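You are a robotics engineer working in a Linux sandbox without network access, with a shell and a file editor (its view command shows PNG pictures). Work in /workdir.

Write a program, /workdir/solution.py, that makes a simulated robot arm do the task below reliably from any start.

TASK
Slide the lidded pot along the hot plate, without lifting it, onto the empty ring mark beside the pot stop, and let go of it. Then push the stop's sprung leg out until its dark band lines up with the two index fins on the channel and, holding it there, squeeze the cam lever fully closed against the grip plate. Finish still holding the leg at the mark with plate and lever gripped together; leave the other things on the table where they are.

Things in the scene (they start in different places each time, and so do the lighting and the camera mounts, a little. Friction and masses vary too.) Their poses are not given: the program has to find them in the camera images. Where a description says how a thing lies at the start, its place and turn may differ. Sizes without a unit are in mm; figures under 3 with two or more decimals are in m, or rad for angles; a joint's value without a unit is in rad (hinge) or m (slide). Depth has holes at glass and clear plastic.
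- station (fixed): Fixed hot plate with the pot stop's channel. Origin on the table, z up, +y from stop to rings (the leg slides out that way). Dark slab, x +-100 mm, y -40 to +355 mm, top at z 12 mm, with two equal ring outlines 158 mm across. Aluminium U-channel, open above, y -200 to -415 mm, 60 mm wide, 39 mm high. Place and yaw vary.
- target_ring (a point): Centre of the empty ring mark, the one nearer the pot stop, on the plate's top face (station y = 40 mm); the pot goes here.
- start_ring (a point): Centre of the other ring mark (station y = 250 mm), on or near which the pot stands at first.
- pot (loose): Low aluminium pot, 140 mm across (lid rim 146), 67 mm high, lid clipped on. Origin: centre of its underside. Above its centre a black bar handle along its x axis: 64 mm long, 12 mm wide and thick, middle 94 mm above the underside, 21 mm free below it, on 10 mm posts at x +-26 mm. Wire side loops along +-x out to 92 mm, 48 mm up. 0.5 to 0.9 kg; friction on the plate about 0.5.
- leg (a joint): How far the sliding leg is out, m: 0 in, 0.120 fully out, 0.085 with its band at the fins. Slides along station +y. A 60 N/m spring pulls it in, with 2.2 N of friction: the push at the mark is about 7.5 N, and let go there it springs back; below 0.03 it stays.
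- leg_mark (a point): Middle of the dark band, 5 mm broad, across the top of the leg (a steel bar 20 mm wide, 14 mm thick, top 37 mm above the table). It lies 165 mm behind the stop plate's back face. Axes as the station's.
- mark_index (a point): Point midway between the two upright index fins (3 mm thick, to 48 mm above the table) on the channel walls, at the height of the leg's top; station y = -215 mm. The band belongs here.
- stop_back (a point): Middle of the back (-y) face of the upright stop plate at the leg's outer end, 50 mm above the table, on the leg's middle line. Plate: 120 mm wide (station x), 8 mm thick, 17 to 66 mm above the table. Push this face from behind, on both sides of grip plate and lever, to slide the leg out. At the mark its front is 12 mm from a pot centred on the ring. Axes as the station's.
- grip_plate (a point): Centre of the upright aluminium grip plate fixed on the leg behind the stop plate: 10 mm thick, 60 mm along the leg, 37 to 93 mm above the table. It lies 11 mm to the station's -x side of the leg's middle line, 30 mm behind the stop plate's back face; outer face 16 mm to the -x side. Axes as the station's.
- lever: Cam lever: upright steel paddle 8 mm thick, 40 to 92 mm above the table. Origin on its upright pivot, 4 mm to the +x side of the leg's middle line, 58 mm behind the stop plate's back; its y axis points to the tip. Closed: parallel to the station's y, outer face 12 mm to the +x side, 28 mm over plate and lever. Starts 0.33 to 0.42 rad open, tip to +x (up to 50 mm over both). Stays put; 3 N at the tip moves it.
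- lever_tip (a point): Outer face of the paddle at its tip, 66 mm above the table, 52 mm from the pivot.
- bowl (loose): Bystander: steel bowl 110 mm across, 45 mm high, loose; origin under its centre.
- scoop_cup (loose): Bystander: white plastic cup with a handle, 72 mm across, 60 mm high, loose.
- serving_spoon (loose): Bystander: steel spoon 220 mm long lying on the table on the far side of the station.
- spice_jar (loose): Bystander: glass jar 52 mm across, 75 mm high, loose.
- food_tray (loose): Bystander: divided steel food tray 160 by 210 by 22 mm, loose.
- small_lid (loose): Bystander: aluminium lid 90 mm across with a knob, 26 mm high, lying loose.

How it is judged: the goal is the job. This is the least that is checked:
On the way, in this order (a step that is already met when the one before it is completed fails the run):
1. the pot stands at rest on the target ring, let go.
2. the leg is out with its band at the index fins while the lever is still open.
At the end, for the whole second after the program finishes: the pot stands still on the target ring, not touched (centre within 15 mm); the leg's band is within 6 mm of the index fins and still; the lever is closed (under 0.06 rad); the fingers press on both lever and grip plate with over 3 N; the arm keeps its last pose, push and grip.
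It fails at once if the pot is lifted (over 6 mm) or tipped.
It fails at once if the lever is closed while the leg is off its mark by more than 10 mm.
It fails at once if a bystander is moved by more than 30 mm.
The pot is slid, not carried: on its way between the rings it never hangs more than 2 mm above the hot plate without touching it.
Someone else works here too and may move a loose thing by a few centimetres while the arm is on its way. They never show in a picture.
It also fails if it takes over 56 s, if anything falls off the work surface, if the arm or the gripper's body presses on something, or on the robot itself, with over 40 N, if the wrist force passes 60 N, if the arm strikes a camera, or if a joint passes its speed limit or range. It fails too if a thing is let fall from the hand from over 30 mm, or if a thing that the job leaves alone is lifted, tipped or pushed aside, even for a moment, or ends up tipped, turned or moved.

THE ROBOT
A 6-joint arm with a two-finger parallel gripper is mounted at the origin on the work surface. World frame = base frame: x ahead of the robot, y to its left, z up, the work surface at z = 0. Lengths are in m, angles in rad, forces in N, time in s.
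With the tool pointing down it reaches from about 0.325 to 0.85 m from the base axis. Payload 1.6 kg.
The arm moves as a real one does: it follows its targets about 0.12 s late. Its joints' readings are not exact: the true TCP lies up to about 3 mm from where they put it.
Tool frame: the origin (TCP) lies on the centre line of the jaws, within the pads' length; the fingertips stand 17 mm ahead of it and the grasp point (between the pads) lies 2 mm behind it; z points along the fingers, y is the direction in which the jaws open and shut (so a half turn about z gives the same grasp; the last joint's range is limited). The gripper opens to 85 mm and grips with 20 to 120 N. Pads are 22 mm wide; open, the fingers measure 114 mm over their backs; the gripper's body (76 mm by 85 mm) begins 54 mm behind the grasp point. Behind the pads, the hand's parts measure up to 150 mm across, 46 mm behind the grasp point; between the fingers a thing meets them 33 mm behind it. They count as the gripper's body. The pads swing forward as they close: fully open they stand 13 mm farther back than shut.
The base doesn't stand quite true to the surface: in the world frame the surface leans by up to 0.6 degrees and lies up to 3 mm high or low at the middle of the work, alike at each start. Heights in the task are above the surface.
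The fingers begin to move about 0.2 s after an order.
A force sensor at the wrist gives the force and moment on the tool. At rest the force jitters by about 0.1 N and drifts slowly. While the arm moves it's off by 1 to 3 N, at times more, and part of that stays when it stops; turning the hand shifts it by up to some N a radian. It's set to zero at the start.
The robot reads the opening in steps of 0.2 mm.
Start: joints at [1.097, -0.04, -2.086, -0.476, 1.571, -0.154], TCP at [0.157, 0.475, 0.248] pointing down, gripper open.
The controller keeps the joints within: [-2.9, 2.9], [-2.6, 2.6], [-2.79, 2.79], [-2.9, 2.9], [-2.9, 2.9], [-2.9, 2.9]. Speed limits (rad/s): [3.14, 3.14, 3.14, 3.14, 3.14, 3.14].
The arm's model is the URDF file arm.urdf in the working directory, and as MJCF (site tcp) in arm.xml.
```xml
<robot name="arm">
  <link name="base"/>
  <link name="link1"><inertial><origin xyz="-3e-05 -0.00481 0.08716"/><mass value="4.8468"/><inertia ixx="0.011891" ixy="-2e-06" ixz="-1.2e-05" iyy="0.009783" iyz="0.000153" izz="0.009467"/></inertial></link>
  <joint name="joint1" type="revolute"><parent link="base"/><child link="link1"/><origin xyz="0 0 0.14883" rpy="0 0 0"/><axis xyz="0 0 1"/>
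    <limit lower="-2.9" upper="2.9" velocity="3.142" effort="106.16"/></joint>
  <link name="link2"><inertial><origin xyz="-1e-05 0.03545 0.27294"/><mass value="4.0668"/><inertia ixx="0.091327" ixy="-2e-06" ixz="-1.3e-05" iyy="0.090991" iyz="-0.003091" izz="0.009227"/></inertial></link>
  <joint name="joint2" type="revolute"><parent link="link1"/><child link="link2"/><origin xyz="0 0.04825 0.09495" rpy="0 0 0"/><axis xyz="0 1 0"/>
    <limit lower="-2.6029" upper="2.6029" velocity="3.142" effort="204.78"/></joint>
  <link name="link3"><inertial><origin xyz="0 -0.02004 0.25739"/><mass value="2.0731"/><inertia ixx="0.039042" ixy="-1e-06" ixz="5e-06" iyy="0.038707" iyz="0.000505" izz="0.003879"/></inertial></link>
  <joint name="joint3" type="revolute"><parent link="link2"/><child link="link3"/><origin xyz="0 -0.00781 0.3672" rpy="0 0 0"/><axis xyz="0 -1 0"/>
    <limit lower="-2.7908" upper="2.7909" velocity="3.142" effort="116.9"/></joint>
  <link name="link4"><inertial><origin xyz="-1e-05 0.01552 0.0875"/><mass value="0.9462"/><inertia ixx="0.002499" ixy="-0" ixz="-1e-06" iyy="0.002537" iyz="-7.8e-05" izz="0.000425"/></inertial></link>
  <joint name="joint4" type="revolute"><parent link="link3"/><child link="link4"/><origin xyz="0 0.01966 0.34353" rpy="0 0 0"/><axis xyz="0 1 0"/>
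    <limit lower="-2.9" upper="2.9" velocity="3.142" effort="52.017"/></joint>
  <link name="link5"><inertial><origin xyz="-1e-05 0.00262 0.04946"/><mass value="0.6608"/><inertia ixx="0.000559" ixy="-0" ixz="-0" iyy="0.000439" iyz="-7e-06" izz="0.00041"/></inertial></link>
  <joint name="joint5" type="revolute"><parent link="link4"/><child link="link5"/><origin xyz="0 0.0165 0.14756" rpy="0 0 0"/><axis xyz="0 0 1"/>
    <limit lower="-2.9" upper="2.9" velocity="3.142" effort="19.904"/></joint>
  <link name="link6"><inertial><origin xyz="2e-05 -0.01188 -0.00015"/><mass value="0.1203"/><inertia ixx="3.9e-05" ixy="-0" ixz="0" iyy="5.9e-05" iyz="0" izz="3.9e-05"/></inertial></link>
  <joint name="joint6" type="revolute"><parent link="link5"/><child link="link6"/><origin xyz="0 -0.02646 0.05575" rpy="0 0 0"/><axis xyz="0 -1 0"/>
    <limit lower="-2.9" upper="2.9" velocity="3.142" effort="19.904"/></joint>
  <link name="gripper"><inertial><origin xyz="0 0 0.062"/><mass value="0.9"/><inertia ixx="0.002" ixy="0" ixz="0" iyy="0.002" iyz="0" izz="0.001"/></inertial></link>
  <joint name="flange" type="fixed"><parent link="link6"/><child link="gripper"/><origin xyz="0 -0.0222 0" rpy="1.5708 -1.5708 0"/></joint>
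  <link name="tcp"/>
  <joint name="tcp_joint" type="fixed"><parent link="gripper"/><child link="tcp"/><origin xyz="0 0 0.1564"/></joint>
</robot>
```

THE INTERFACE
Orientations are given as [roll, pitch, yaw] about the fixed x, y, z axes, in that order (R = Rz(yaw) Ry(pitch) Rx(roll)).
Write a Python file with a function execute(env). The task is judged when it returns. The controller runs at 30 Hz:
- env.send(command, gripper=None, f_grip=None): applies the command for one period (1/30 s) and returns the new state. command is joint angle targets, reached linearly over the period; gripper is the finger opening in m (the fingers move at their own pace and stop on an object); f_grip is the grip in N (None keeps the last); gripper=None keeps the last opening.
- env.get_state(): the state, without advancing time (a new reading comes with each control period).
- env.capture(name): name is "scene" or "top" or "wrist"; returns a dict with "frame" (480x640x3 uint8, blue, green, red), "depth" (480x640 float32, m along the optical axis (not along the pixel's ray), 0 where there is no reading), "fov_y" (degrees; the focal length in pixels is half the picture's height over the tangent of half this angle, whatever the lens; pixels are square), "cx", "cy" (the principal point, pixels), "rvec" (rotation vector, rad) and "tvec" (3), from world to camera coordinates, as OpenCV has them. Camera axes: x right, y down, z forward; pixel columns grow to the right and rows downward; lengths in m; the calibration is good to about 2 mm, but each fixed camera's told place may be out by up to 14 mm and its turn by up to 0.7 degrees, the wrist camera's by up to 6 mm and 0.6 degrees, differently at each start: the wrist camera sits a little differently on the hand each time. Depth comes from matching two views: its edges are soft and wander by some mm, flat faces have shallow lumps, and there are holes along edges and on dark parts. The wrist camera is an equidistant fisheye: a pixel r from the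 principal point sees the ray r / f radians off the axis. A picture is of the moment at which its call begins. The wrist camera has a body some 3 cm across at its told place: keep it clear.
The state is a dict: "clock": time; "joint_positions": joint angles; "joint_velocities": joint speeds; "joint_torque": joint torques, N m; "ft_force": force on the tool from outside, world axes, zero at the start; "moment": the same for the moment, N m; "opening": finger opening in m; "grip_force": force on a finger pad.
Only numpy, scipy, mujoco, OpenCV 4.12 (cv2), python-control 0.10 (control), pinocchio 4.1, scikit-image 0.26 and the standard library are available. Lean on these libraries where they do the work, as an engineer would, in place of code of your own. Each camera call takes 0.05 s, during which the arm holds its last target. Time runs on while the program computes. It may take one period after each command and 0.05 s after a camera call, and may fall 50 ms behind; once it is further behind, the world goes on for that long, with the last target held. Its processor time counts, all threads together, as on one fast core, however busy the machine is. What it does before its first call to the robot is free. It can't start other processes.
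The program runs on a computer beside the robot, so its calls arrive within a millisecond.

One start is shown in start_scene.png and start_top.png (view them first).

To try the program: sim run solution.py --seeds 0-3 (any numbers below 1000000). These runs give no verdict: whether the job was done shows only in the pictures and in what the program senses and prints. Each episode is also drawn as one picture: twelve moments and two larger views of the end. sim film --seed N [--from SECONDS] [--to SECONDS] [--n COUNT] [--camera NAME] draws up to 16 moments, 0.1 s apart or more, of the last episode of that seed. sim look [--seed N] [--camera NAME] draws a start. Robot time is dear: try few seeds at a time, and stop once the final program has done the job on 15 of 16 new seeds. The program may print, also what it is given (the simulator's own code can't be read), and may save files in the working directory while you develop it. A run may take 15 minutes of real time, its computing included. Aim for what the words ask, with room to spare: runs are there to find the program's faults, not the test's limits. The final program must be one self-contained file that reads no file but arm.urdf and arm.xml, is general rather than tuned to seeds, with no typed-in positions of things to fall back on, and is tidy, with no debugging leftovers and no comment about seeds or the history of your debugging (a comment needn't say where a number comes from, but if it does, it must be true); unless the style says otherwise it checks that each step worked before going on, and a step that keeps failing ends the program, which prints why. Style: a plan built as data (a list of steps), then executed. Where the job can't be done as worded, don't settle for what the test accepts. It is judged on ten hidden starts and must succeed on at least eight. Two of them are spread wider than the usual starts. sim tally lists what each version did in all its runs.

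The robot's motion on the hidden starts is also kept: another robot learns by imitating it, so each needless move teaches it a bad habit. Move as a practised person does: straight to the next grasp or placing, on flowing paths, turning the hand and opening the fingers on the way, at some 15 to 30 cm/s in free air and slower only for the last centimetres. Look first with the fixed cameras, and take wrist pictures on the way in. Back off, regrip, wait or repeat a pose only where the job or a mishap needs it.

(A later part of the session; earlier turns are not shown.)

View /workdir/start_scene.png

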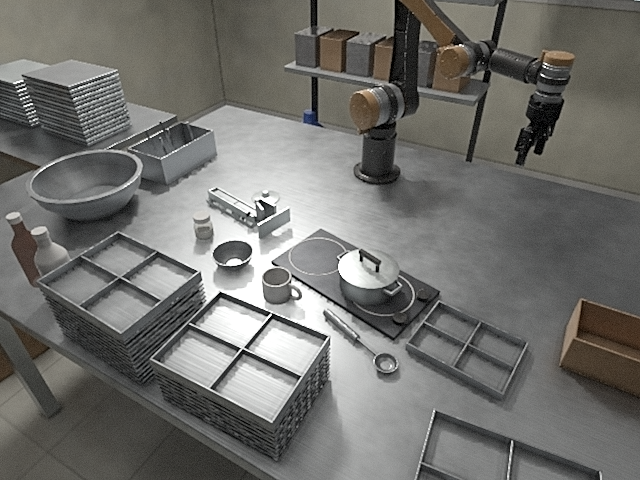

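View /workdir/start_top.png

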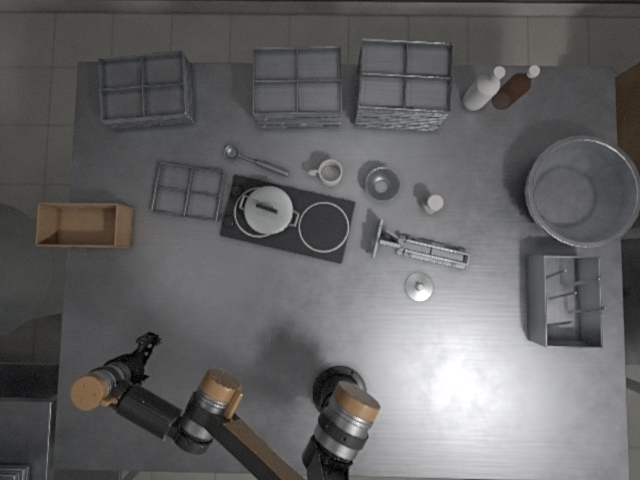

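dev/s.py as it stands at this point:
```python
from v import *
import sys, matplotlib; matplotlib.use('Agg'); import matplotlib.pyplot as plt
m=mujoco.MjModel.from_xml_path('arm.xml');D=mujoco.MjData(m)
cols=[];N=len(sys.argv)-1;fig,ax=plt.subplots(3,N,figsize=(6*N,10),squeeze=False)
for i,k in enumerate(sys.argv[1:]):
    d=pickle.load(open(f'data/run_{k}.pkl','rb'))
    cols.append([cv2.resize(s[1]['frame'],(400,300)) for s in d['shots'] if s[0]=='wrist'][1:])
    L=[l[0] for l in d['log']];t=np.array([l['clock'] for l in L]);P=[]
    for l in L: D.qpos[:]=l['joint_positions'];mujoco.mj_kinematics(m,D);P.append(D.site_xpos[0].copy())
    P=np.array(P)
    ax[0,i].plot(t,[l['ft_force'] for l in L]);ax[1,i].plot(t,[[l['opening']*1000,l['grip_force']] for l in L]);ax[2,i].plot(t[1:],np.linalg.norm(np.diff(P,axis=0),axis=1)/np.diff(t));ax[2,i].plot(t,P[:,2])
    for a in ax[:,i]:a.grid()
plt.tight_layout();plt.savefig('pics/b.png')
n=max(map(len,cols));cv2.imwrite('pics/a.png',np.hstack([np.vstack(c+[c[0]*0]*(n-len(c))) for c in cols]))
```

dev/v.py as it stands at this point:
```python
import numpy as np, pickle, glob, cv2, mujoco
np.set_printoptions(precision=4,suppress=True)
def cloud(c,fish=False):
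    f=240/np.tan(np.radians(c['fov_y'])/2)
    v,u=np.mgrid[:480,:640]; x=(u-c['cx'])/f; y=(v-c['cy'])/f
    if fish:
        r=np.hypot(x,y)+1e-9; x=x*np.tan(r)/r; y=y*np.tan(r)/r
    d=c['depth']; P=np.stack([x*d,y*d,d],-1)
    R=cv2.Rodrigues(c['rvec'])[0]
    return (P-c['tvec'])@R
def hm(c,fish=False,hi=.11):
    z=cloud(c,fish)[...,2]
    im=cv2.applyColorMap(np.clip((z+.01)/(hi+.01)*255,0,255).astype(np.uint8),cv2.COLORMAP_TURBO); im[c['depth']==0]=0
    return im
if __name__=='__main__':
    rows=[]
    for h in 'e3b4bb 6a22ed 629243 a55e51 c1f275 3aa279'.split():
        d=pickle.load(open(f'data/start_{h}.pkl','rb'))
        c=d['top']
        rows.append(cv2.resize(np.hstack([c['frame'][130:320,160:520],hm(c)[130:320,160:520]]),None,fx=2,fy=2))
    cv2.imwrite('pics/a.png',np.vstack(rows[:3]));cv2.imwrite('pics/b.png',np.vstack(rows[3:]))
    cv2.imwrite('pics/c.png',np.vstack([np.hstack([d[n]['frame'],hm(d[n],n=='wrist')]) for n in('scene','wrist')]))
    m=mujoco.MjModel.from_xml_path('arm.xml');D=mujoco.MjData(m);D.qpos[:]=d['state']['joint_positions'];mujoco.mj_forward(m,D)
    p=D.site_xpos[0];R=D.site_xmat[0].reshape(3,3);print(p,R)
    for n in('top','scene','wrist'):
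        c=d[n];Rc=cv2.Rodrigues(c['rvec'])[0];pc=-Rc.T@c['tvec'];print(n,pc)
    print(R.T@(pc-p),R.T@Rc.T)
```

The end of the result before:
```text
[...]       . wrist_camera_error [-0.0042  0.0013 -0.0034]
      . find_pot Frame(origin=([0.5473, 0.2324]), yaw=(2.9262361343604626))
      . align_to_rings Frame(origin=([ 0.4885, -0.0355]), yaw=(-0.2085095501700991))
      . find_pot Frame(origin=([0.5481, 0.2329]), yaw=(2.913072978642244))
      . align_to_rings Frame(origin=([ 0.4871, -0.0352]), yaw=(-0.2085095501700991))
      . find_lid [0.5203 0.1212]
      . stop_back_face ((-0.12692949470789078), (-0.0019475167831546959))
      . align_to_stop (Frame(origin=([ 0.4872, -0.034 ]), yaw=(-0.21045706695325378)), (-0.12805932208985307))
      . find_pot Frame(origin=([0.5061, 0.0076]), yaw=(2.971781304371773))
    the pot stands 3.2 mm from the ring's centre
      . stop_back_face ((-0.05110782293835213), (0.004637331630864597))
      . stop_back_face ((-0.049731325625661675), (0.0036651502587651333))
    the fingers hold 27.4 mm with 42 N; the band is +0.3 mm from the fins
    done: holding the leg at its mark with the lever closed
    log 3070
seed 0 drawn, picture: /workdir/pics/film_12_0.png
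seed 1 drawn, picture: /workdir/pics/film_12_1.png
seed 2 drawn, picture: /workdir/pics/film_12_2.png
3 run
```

```bash
cd /workdir; python3 dev/s.py 4265 7004 3070; cat > dev/e.py <<'E'
from v import *
import sys
np.set_printoptions(precision=1,suppress=True,linewidth=200)
m=mujoco.MjModel.from_xml_path('arm.xml');D=mujoco.MjData(m)
def fk(q):
    D.qpos[:]=q;mujoco.mj_kinematics(m,D);return D.site_xpos[0].copy(),D.site_xmat[0].reshape(3,3).copy()
for k in sys.argv[1:]:
    d=pickle.load(open(f'data/run_{k}.pkl','rb'));L=d['log'];p0,R=fk(L[-1][1]);print(k)
    i=max(i for i,l in enumerate(L) if l[0]['opening']>.07)
    for s,q in L[i-8:i+30]:
        print('%.2f'%s['clock'],'cmd',(fk(q)[0]-p0)@R*1e3,'act',(fk(s['joint_positions'])[0]-p0)@R*1e3,'F',s['ft_force']@R,'M',s['moment']@R,'%.1f %.1f'%(s['opening']*1e3,s['grip_force']))
E
python3 dev/e.py 4265 7004 3070
```

View /workdir/pics/a.png

View /workdir/pics/b.png

```text
4265
8.00 cmd [ 0. -8.  0.] act [ 2.4 -7.8  0. ] F [10.6 -0.9 -0.9] M [ 0.1  1.4 -0.1] 72.0 3.7
8.03 cmd [ 0. -8.  0.] act [ 2.1 -7.8  0. ] F [10.7 -1.1 -0.7] M [ 0.1  1.4 -0.1] 72.0 3.7
8.07 cmd [ 0. -8.  0.] act [ 1.8 -7.8  0. ] F [10.2 -1.  -0.9] M [ 0.1  1.4 -0.1] 72.0 3.7
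8.15 cmd [ 0.  -7.7 -0. ] act [ 1.5 -7.8  0. ] F [10.3 -1.1 -0.9] M [ 0.1  1.4 -0.1] 72.0 3.7
8.18 cmd [ 0.  -7.1 -0. ] act [ 1.5 -7.8  0. ] F [10.5 -1.5 -0.8] M [ 0.1  1.4 -0.1] 72.0 3.7
8.22 cmd [ 0. -6. -0.] act [ 1.5 -7.8  0. ] F [10.5 -1.5 -0.7] M [ 0.2  1.4 -0.1] 72.0 3.7
8.25 cmd [ 0.  -4.4 -0. ] act [ 1.5 -7.8  0. ] F [10.6 -2.  -0.8] M [ 0.2  1.4 -0.1] 72.0 3.7
8.28 cmd [ 0.  -2.6 -0. ] act [ 1.5 -7.7  0. ] F [ 9.9 -7.1  0.2] M [ 1.1  1.3 -0.1] 72.0 3.4
8.32 cmd [ 0.  -1.3 -0. ] act [ 1.5 -7.1 -0. ] F [ 9.8 -6.6 -0.1] M [ 1.1  1.3 -0.1] 72.0 3.2
8.35 cmd [ 0.  -0.5 -0. ] act [ 1.4 -5.8  0.1] F [11.4  0.2 -6. ] M [-0.2  1.4 -0.1] 68.6 3.6
8.38 cmd [ 0.  -0.1 -0. ] act [ 1.4 -4.2  0.3] F [10.9  0.8 -5.4] M [-0.2  1.4 -0.1] 63.9 3.7
8.42 cmd [0. 0. 0.] act [ 1.4 -2.9  0.5] F [10.7 -0.9 -4.8] M [ 0.5  1.4 -0.1] 59.2 6.1
8.45 cmd [0. 0. 0.] act [ 1.4 -3.  -0.3] F [10.4 -7.3 -3.8] M [ 1.4  1.4 -0.2] 54.2 10.5
8.48 cmd [0. 0. 0.] act [ 1.4 -3.  -0.7] F [10.5 -6.3 -5.7] M [ 1.1  1.4 -0.1] 49.1 9.5
8.52 cmd [0. 0. 0.] act [ 1.4 -2.8 -0.9] F [10.3 -5.  -5.9] M [ 0.9  1.4 -0.1] 44.0 8.5
8.55 cmd [0. 0. 0.] act [ 1.4 -2.5 -0.9] F [10.4 -4.3 -5.8] M [ 0.8  1.4 -0.1] 38.9 7.8
8.58 cmd [0. 0. 0.] act [ 1.3 -1.8 -0.7] F [ 12.5  48.7 -57.6] M [-9.   1.6 -0.1] 34.2 35.7
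8.62 cmd [0. 0. 0.] act [ 0.5 -0.5 -0.9] F [ 13.   50.4 -59.3] M [-9.1  1.6 -0. ] 31.6 36.7
7004
8.32 cmd [ 0. -8.  0.] act [ 2.2 -7.2  1.2] F [ 5.3 -1.9  6.3] M [0.4 1.4 0.4] 72.0 3.6
8.35 cmd [ 0. -8.  0.] act [ 1.6 -7.3  1.2] F [ 5.4 -2.2  6.3] M [0.4 1.4 0.4] 72.0 3.6
8.38 cmd [ 0. -8.  0.] act [ 1.2 -7.2  1.2] F [ 5.6 -2.3  6. ] M [0.4 1.4 0.4] 72.0 3.6
8.47 cmd [ 0.  -7.7 -0. ] act [ 1.  -7.2  1.2] F [ 5.8 -2.5  6.4] M [0.4 1.4 0.4] 72.0 3.6
8.50 cmd [ 0.  -7.1 -0. ] act [ 1.  -7.2  1.2] F [ 5.7 -2.8  6.2] M [0.4 1.4 0.4] 72.0 3.6
8.53 cmd [ 0. -6. -0.] act [ 0.9 -7.2  1.1] F [ 5.8 -2.7  6. ] M [0.5 1.4 0.4] 72.0 3.6
8.57 cmd [-0.  -4.4 -0. ] act [ 0.9 -7.   1. ] F [ 5.8 -3.3  5.8] M [0.6 1.4 0.4] 72.0 3.7
8.60 cmd [-0.  -2.6 -0. ] act [ 0.7 -6.7  0.7] F [ 5.2 -4.1  5.2] M [0.8 1.4 0.4] 72.0 3.7
8.63 cmd [-0.  -1.3 -0. ] act [ 0.5 -6.1  0.4] F [ 5.1 -4.6  3.5] M [0.9 1.3 0.4] 72.0 3.6
8.67 cmd [-0.  -0.5 -0. ] act [ 0.5 -5.5 -0.3] F [ 3.3 -3.5 -1.2] M [0.9 1.  0.3] 68.6 2.7
8.70 cmd [-0.  -0.1 -0. ] act [ 0.5 -4.6 -0.8] F [ 4.  -3.6 -1.5] M [0.9 1.  0.3] 63.9 2.8
8.73 cmd [0. 0. 0.] act [ 0.5 -3.7 -1.1] F [ 4.5 -3.9 -1.7] M [1.  1.1 0.3] 59.2 3.0
8.77 cmd [0. 0. 0.] act [ 0.5 -3.  -1.3] F [ 4.8 -3.8 -2.1] M [1.1 1.1 0.3] 54.1 3.5
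8.80 cmd [0. 0. 0.] act [-0.2 -4.1 -2.2] F [  5.1 -19.4   1.8] M [3.6 1.4 0.4] 49.1 11.2
8.83 cmd [0. 0. 0.] act [-0.3 -4.8 -3.1] F [  5.8 -17.1   0.4] M [3.2 1.5 0.4] 44.0 9.8
8.87 cmd [0. 0. 0.] act [-0.3 -5.3 -3.8] F [ -0.2  -8.4 -11. ] M [1.  0.5 0.4] 39.1 15.6
8.90 cmd [0. 0. 0.] act [ 1.6 -3.  -3.7] F [ -5.8  31.9 -40.2] M [-5.7 -0.4  0.2] 34.2 23.7
8.93 cmd [0. 0. 0.] act [ 3.9 -0.7 -3.7] F [ -0.1  59.1 -56.3] M [-10.1   0.2   0.1] 29.5 33.2
3070
8.38 cmd [ 0. -8. -0.] act [ 1.4 -7.7  0.5] F [ 7.1  1.  -1.6] M [-0.1  1.3 -0.3] 72.0 3.6
8.42 cmd [ 0. -8. -0.] act [ 1.1 -7.7  0.5] F [ 7.2  0.7 -1.4] M [-0.1  1.3 -0.3] 72.0 3.6
8.45 cmd [ 0. -8. -0.] act [ 0.9 -7.7  0.5] F [ 7.3  0.5 -1.3] M [-0.1  1.3 -0.3] 72.0 3.6
8.53 cmd [ 0.  -7.7 -0. ] act [ 0.8 -7.7  0.5] F [ 7.1  0.9 -1.6] M [-0.1  1.3 -0.3] 72.0 3.6
8.57 cmd [ 0.  -7.1 -0. ] act [ 0.8 -7.7  0.5] F [ 7.3  0.7 -1.3] M [-0.1  1.3 -0.3] 72.0 3.6
8.60 cmd [ 0. -6. -0.] act [ 0.8 -7.7  0.5] F [ 7.4 -1.1  0.4] M [ 0.3  1.3 -0.3] 72.0 3.6
8.63 cmd [-0.  -4.4 -0. ] act [ 0.8 -7.6  0.4] F [ 7.4 -5.3  4.2] M [ 1.2  1.3 -0.2] 72.0 3.6
8.67 cmd [-0.  -2.6 -0. ] act [ 0.7 -7.2  0.2] F [ 7.2 -6.   3.2] M [ 1.2  1.3 -0.2] 72.0 3.7
8.70 cmd [-0.  -1.3 -0. ] act [ 0.6 -6.5  0. ] F [ 7.4 -6.5  2.3] M [ 1.3  1.3 -0.2] 72.0 3.7
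8.73 cmd [-0.  -0.5 -0. ] act [ 0.5 -5.3 -0.2] F [ 7.7  2.2 -5.7] M [-0.7  1.3 -0.3] 68.6 3.7
8.77 cmd [-0.  -0.1 -0. ] act [ 0.2 -3.6  0. ] F [ 7.4  3.8 -5.6] M [-0.8  1.3 -0.3] 63.9 3.6
8.80 cmd [0. 0. 0.] act [ 0.  -2.3  0.1] F [  5.9   4.1 -10. ] M [-0.5  1.1 -0.6] 59.2 8.6
8.83 cmd [0. 0. 0.] act [-0.  -1.7 -0.2] F [ 8.1  4.3 -9.1] M [-0.7  1.3 -0.7] 54.2 9.7
8.87 cmd [0. 0. 0.] act [-0.1 -1.2 -0.3] F [ 7.   4.  -8.6] M [-0.7  1.2 -0.5] 49.1 8.5
8.90 cmd [0. 0. 0.] act [-0.2 -0.8 -0.3] F [ 7.   4.  -7.4] M [-0.7  1.3 -0.4] 44.0 7.8
8.93 cmd [0. 0. 0.] act [-0.2 -0.5 -0.2] F [ 7.3  4.  -6.6] M [-0.7  1.3 -0.4] 38.9 7.4
8.97 cmd [0. 0. 0.] act [-0.2 -0.3 -0.1] F [ 7.3  4.1 -5.7] M [-0.6  1.3 -0.3] 34.0 6.9
9.00 cmd [0. 0. 0.] act [-0.2 -0.   0.1] F [  5.1  30.7 -28. ] M [-5.5  0.8 -0.3] 29.1 22.8
9.03 cmd [0. 0. 0.] act [-0.2  0.8 -0. ] F [  4.6  25.8 -26.3] M [-3.6  0.7 -0.5] 27.6 41.5
9.07 cmd [0. 0. 0.] act [-0.2  0.8 -0.1] F [  5.   22.2 -20.8] M [-3.   0.8 -0.5] 27.4 42.3
9.15 cmd [0. 0. 0.] act [-0.2  0.8 -0.1] F [  5.4  21.7 -20.4] M [-3.   0.9 -0.5] 27.4 42.4
9.18 cmd [0. 0. 0.] act [-0.2  0.8 -0.1] F [  5.3  21.8 -20.4] M [-3.   0.9 -0.5] 27.4 42.4
9.22 cmd [0. 0. 0.] act [-0.2  0.8 -0.1] F [  5.2  21.9 -20.3] M [-3.   0.9 -0.5] 27.4 42.4
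9.25 cmd [0. 0. 0.] act [-0.2  0.8 -0.1] F [  5.3  21.8 -20.4] M [-3.   0.9 -0.5] 27.4 42.4
9.28 cmd [0. 0. 0.] act [-0.2  0.8 -0.1] F [  5.4  21.8 -20.3] M [-3.   0.9 -0.5] 27.4 42.4
9.32 cmd [0. 0. 0.] act [-0.2  0.8 -0.1] F [  5.4  22.  -20.4] M [-3.   0.9 -0.5] 27.4 42.4
9.35 cmd [0. 0. 0.] act [-0.2  0.8 -0.1] F [  5.2  21.8 -20.3] M [-3.   0.9 -0.5] 27.4 42.4
9.38 cmd [0. 0. 0.] act [-0.2  0.8 -0.1] F [  5.5  22.  -20.5] M [-3.   0.9 -0.5] 27.4 42.4
9.42 cmd [0. 0. 0.] act [-0.2  0.8 -0.1] F [  5.4  22.  -20.3] M [-3.   0.9 -0.5] 27.4 42.4
9.45 cmd [0. 0. 0.] act [-0.2  0.8 -0.1] F [  5.2  22.  -20.1] M [-3.   0.9 -0.5] 27.4 42.4
9.48 cmd [0. 0. 0.] act [-0.2  0.8 -0.1] F [  5.2  22.1 -20.5] M [-3.   0.9 -0.5] 27.4 42.4
9.52 cmd [0. 0. 0.] act [-0.2  0.8 -0.1] F [  5.3  22.  -20.6] M [-3.   0.9 -0.5] 27.4 42.4
9.55 cmd [0. 0. 0.] act [-0.2  0.8 -0.1] F [  5.2  22.  -20.5] M [-3.   0.9 -0.5] 27.4 42.4
9.58 cmd [0. 0. 0.] act [-0.2  0.8 -0.1] F [  5.2  21.7 -20.4] M [-3.   0.9 -0.5] 27.4 42.4
9.62 cmd [0. 0. 0.] act [-0.2  0.8 -0.1] F [  5.3  21.9 -20.3] M [-3.   0.9 -0.5] 27.4 42.4
9.65 cmd [0. 0. 0.] act [-0.2  0.8 -0.1] F [  5.4  21.9 -20.4] M [-3.   0.9 -0.5] 27.4 42.4
9.68 cmd [0. 0. 0.] act [-0.2  0.8 -0.1] F [  5.2  21.8 -20.5] M [-3.   0.9 -0.5] 27.4 42.4
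9.72 cmd [0. 0. 0.] act [-0.2  0.8 -0.1] F [  5.3  21.7 -20.7] M [-3.   0.9 -0.5] 27.4 42.4
```

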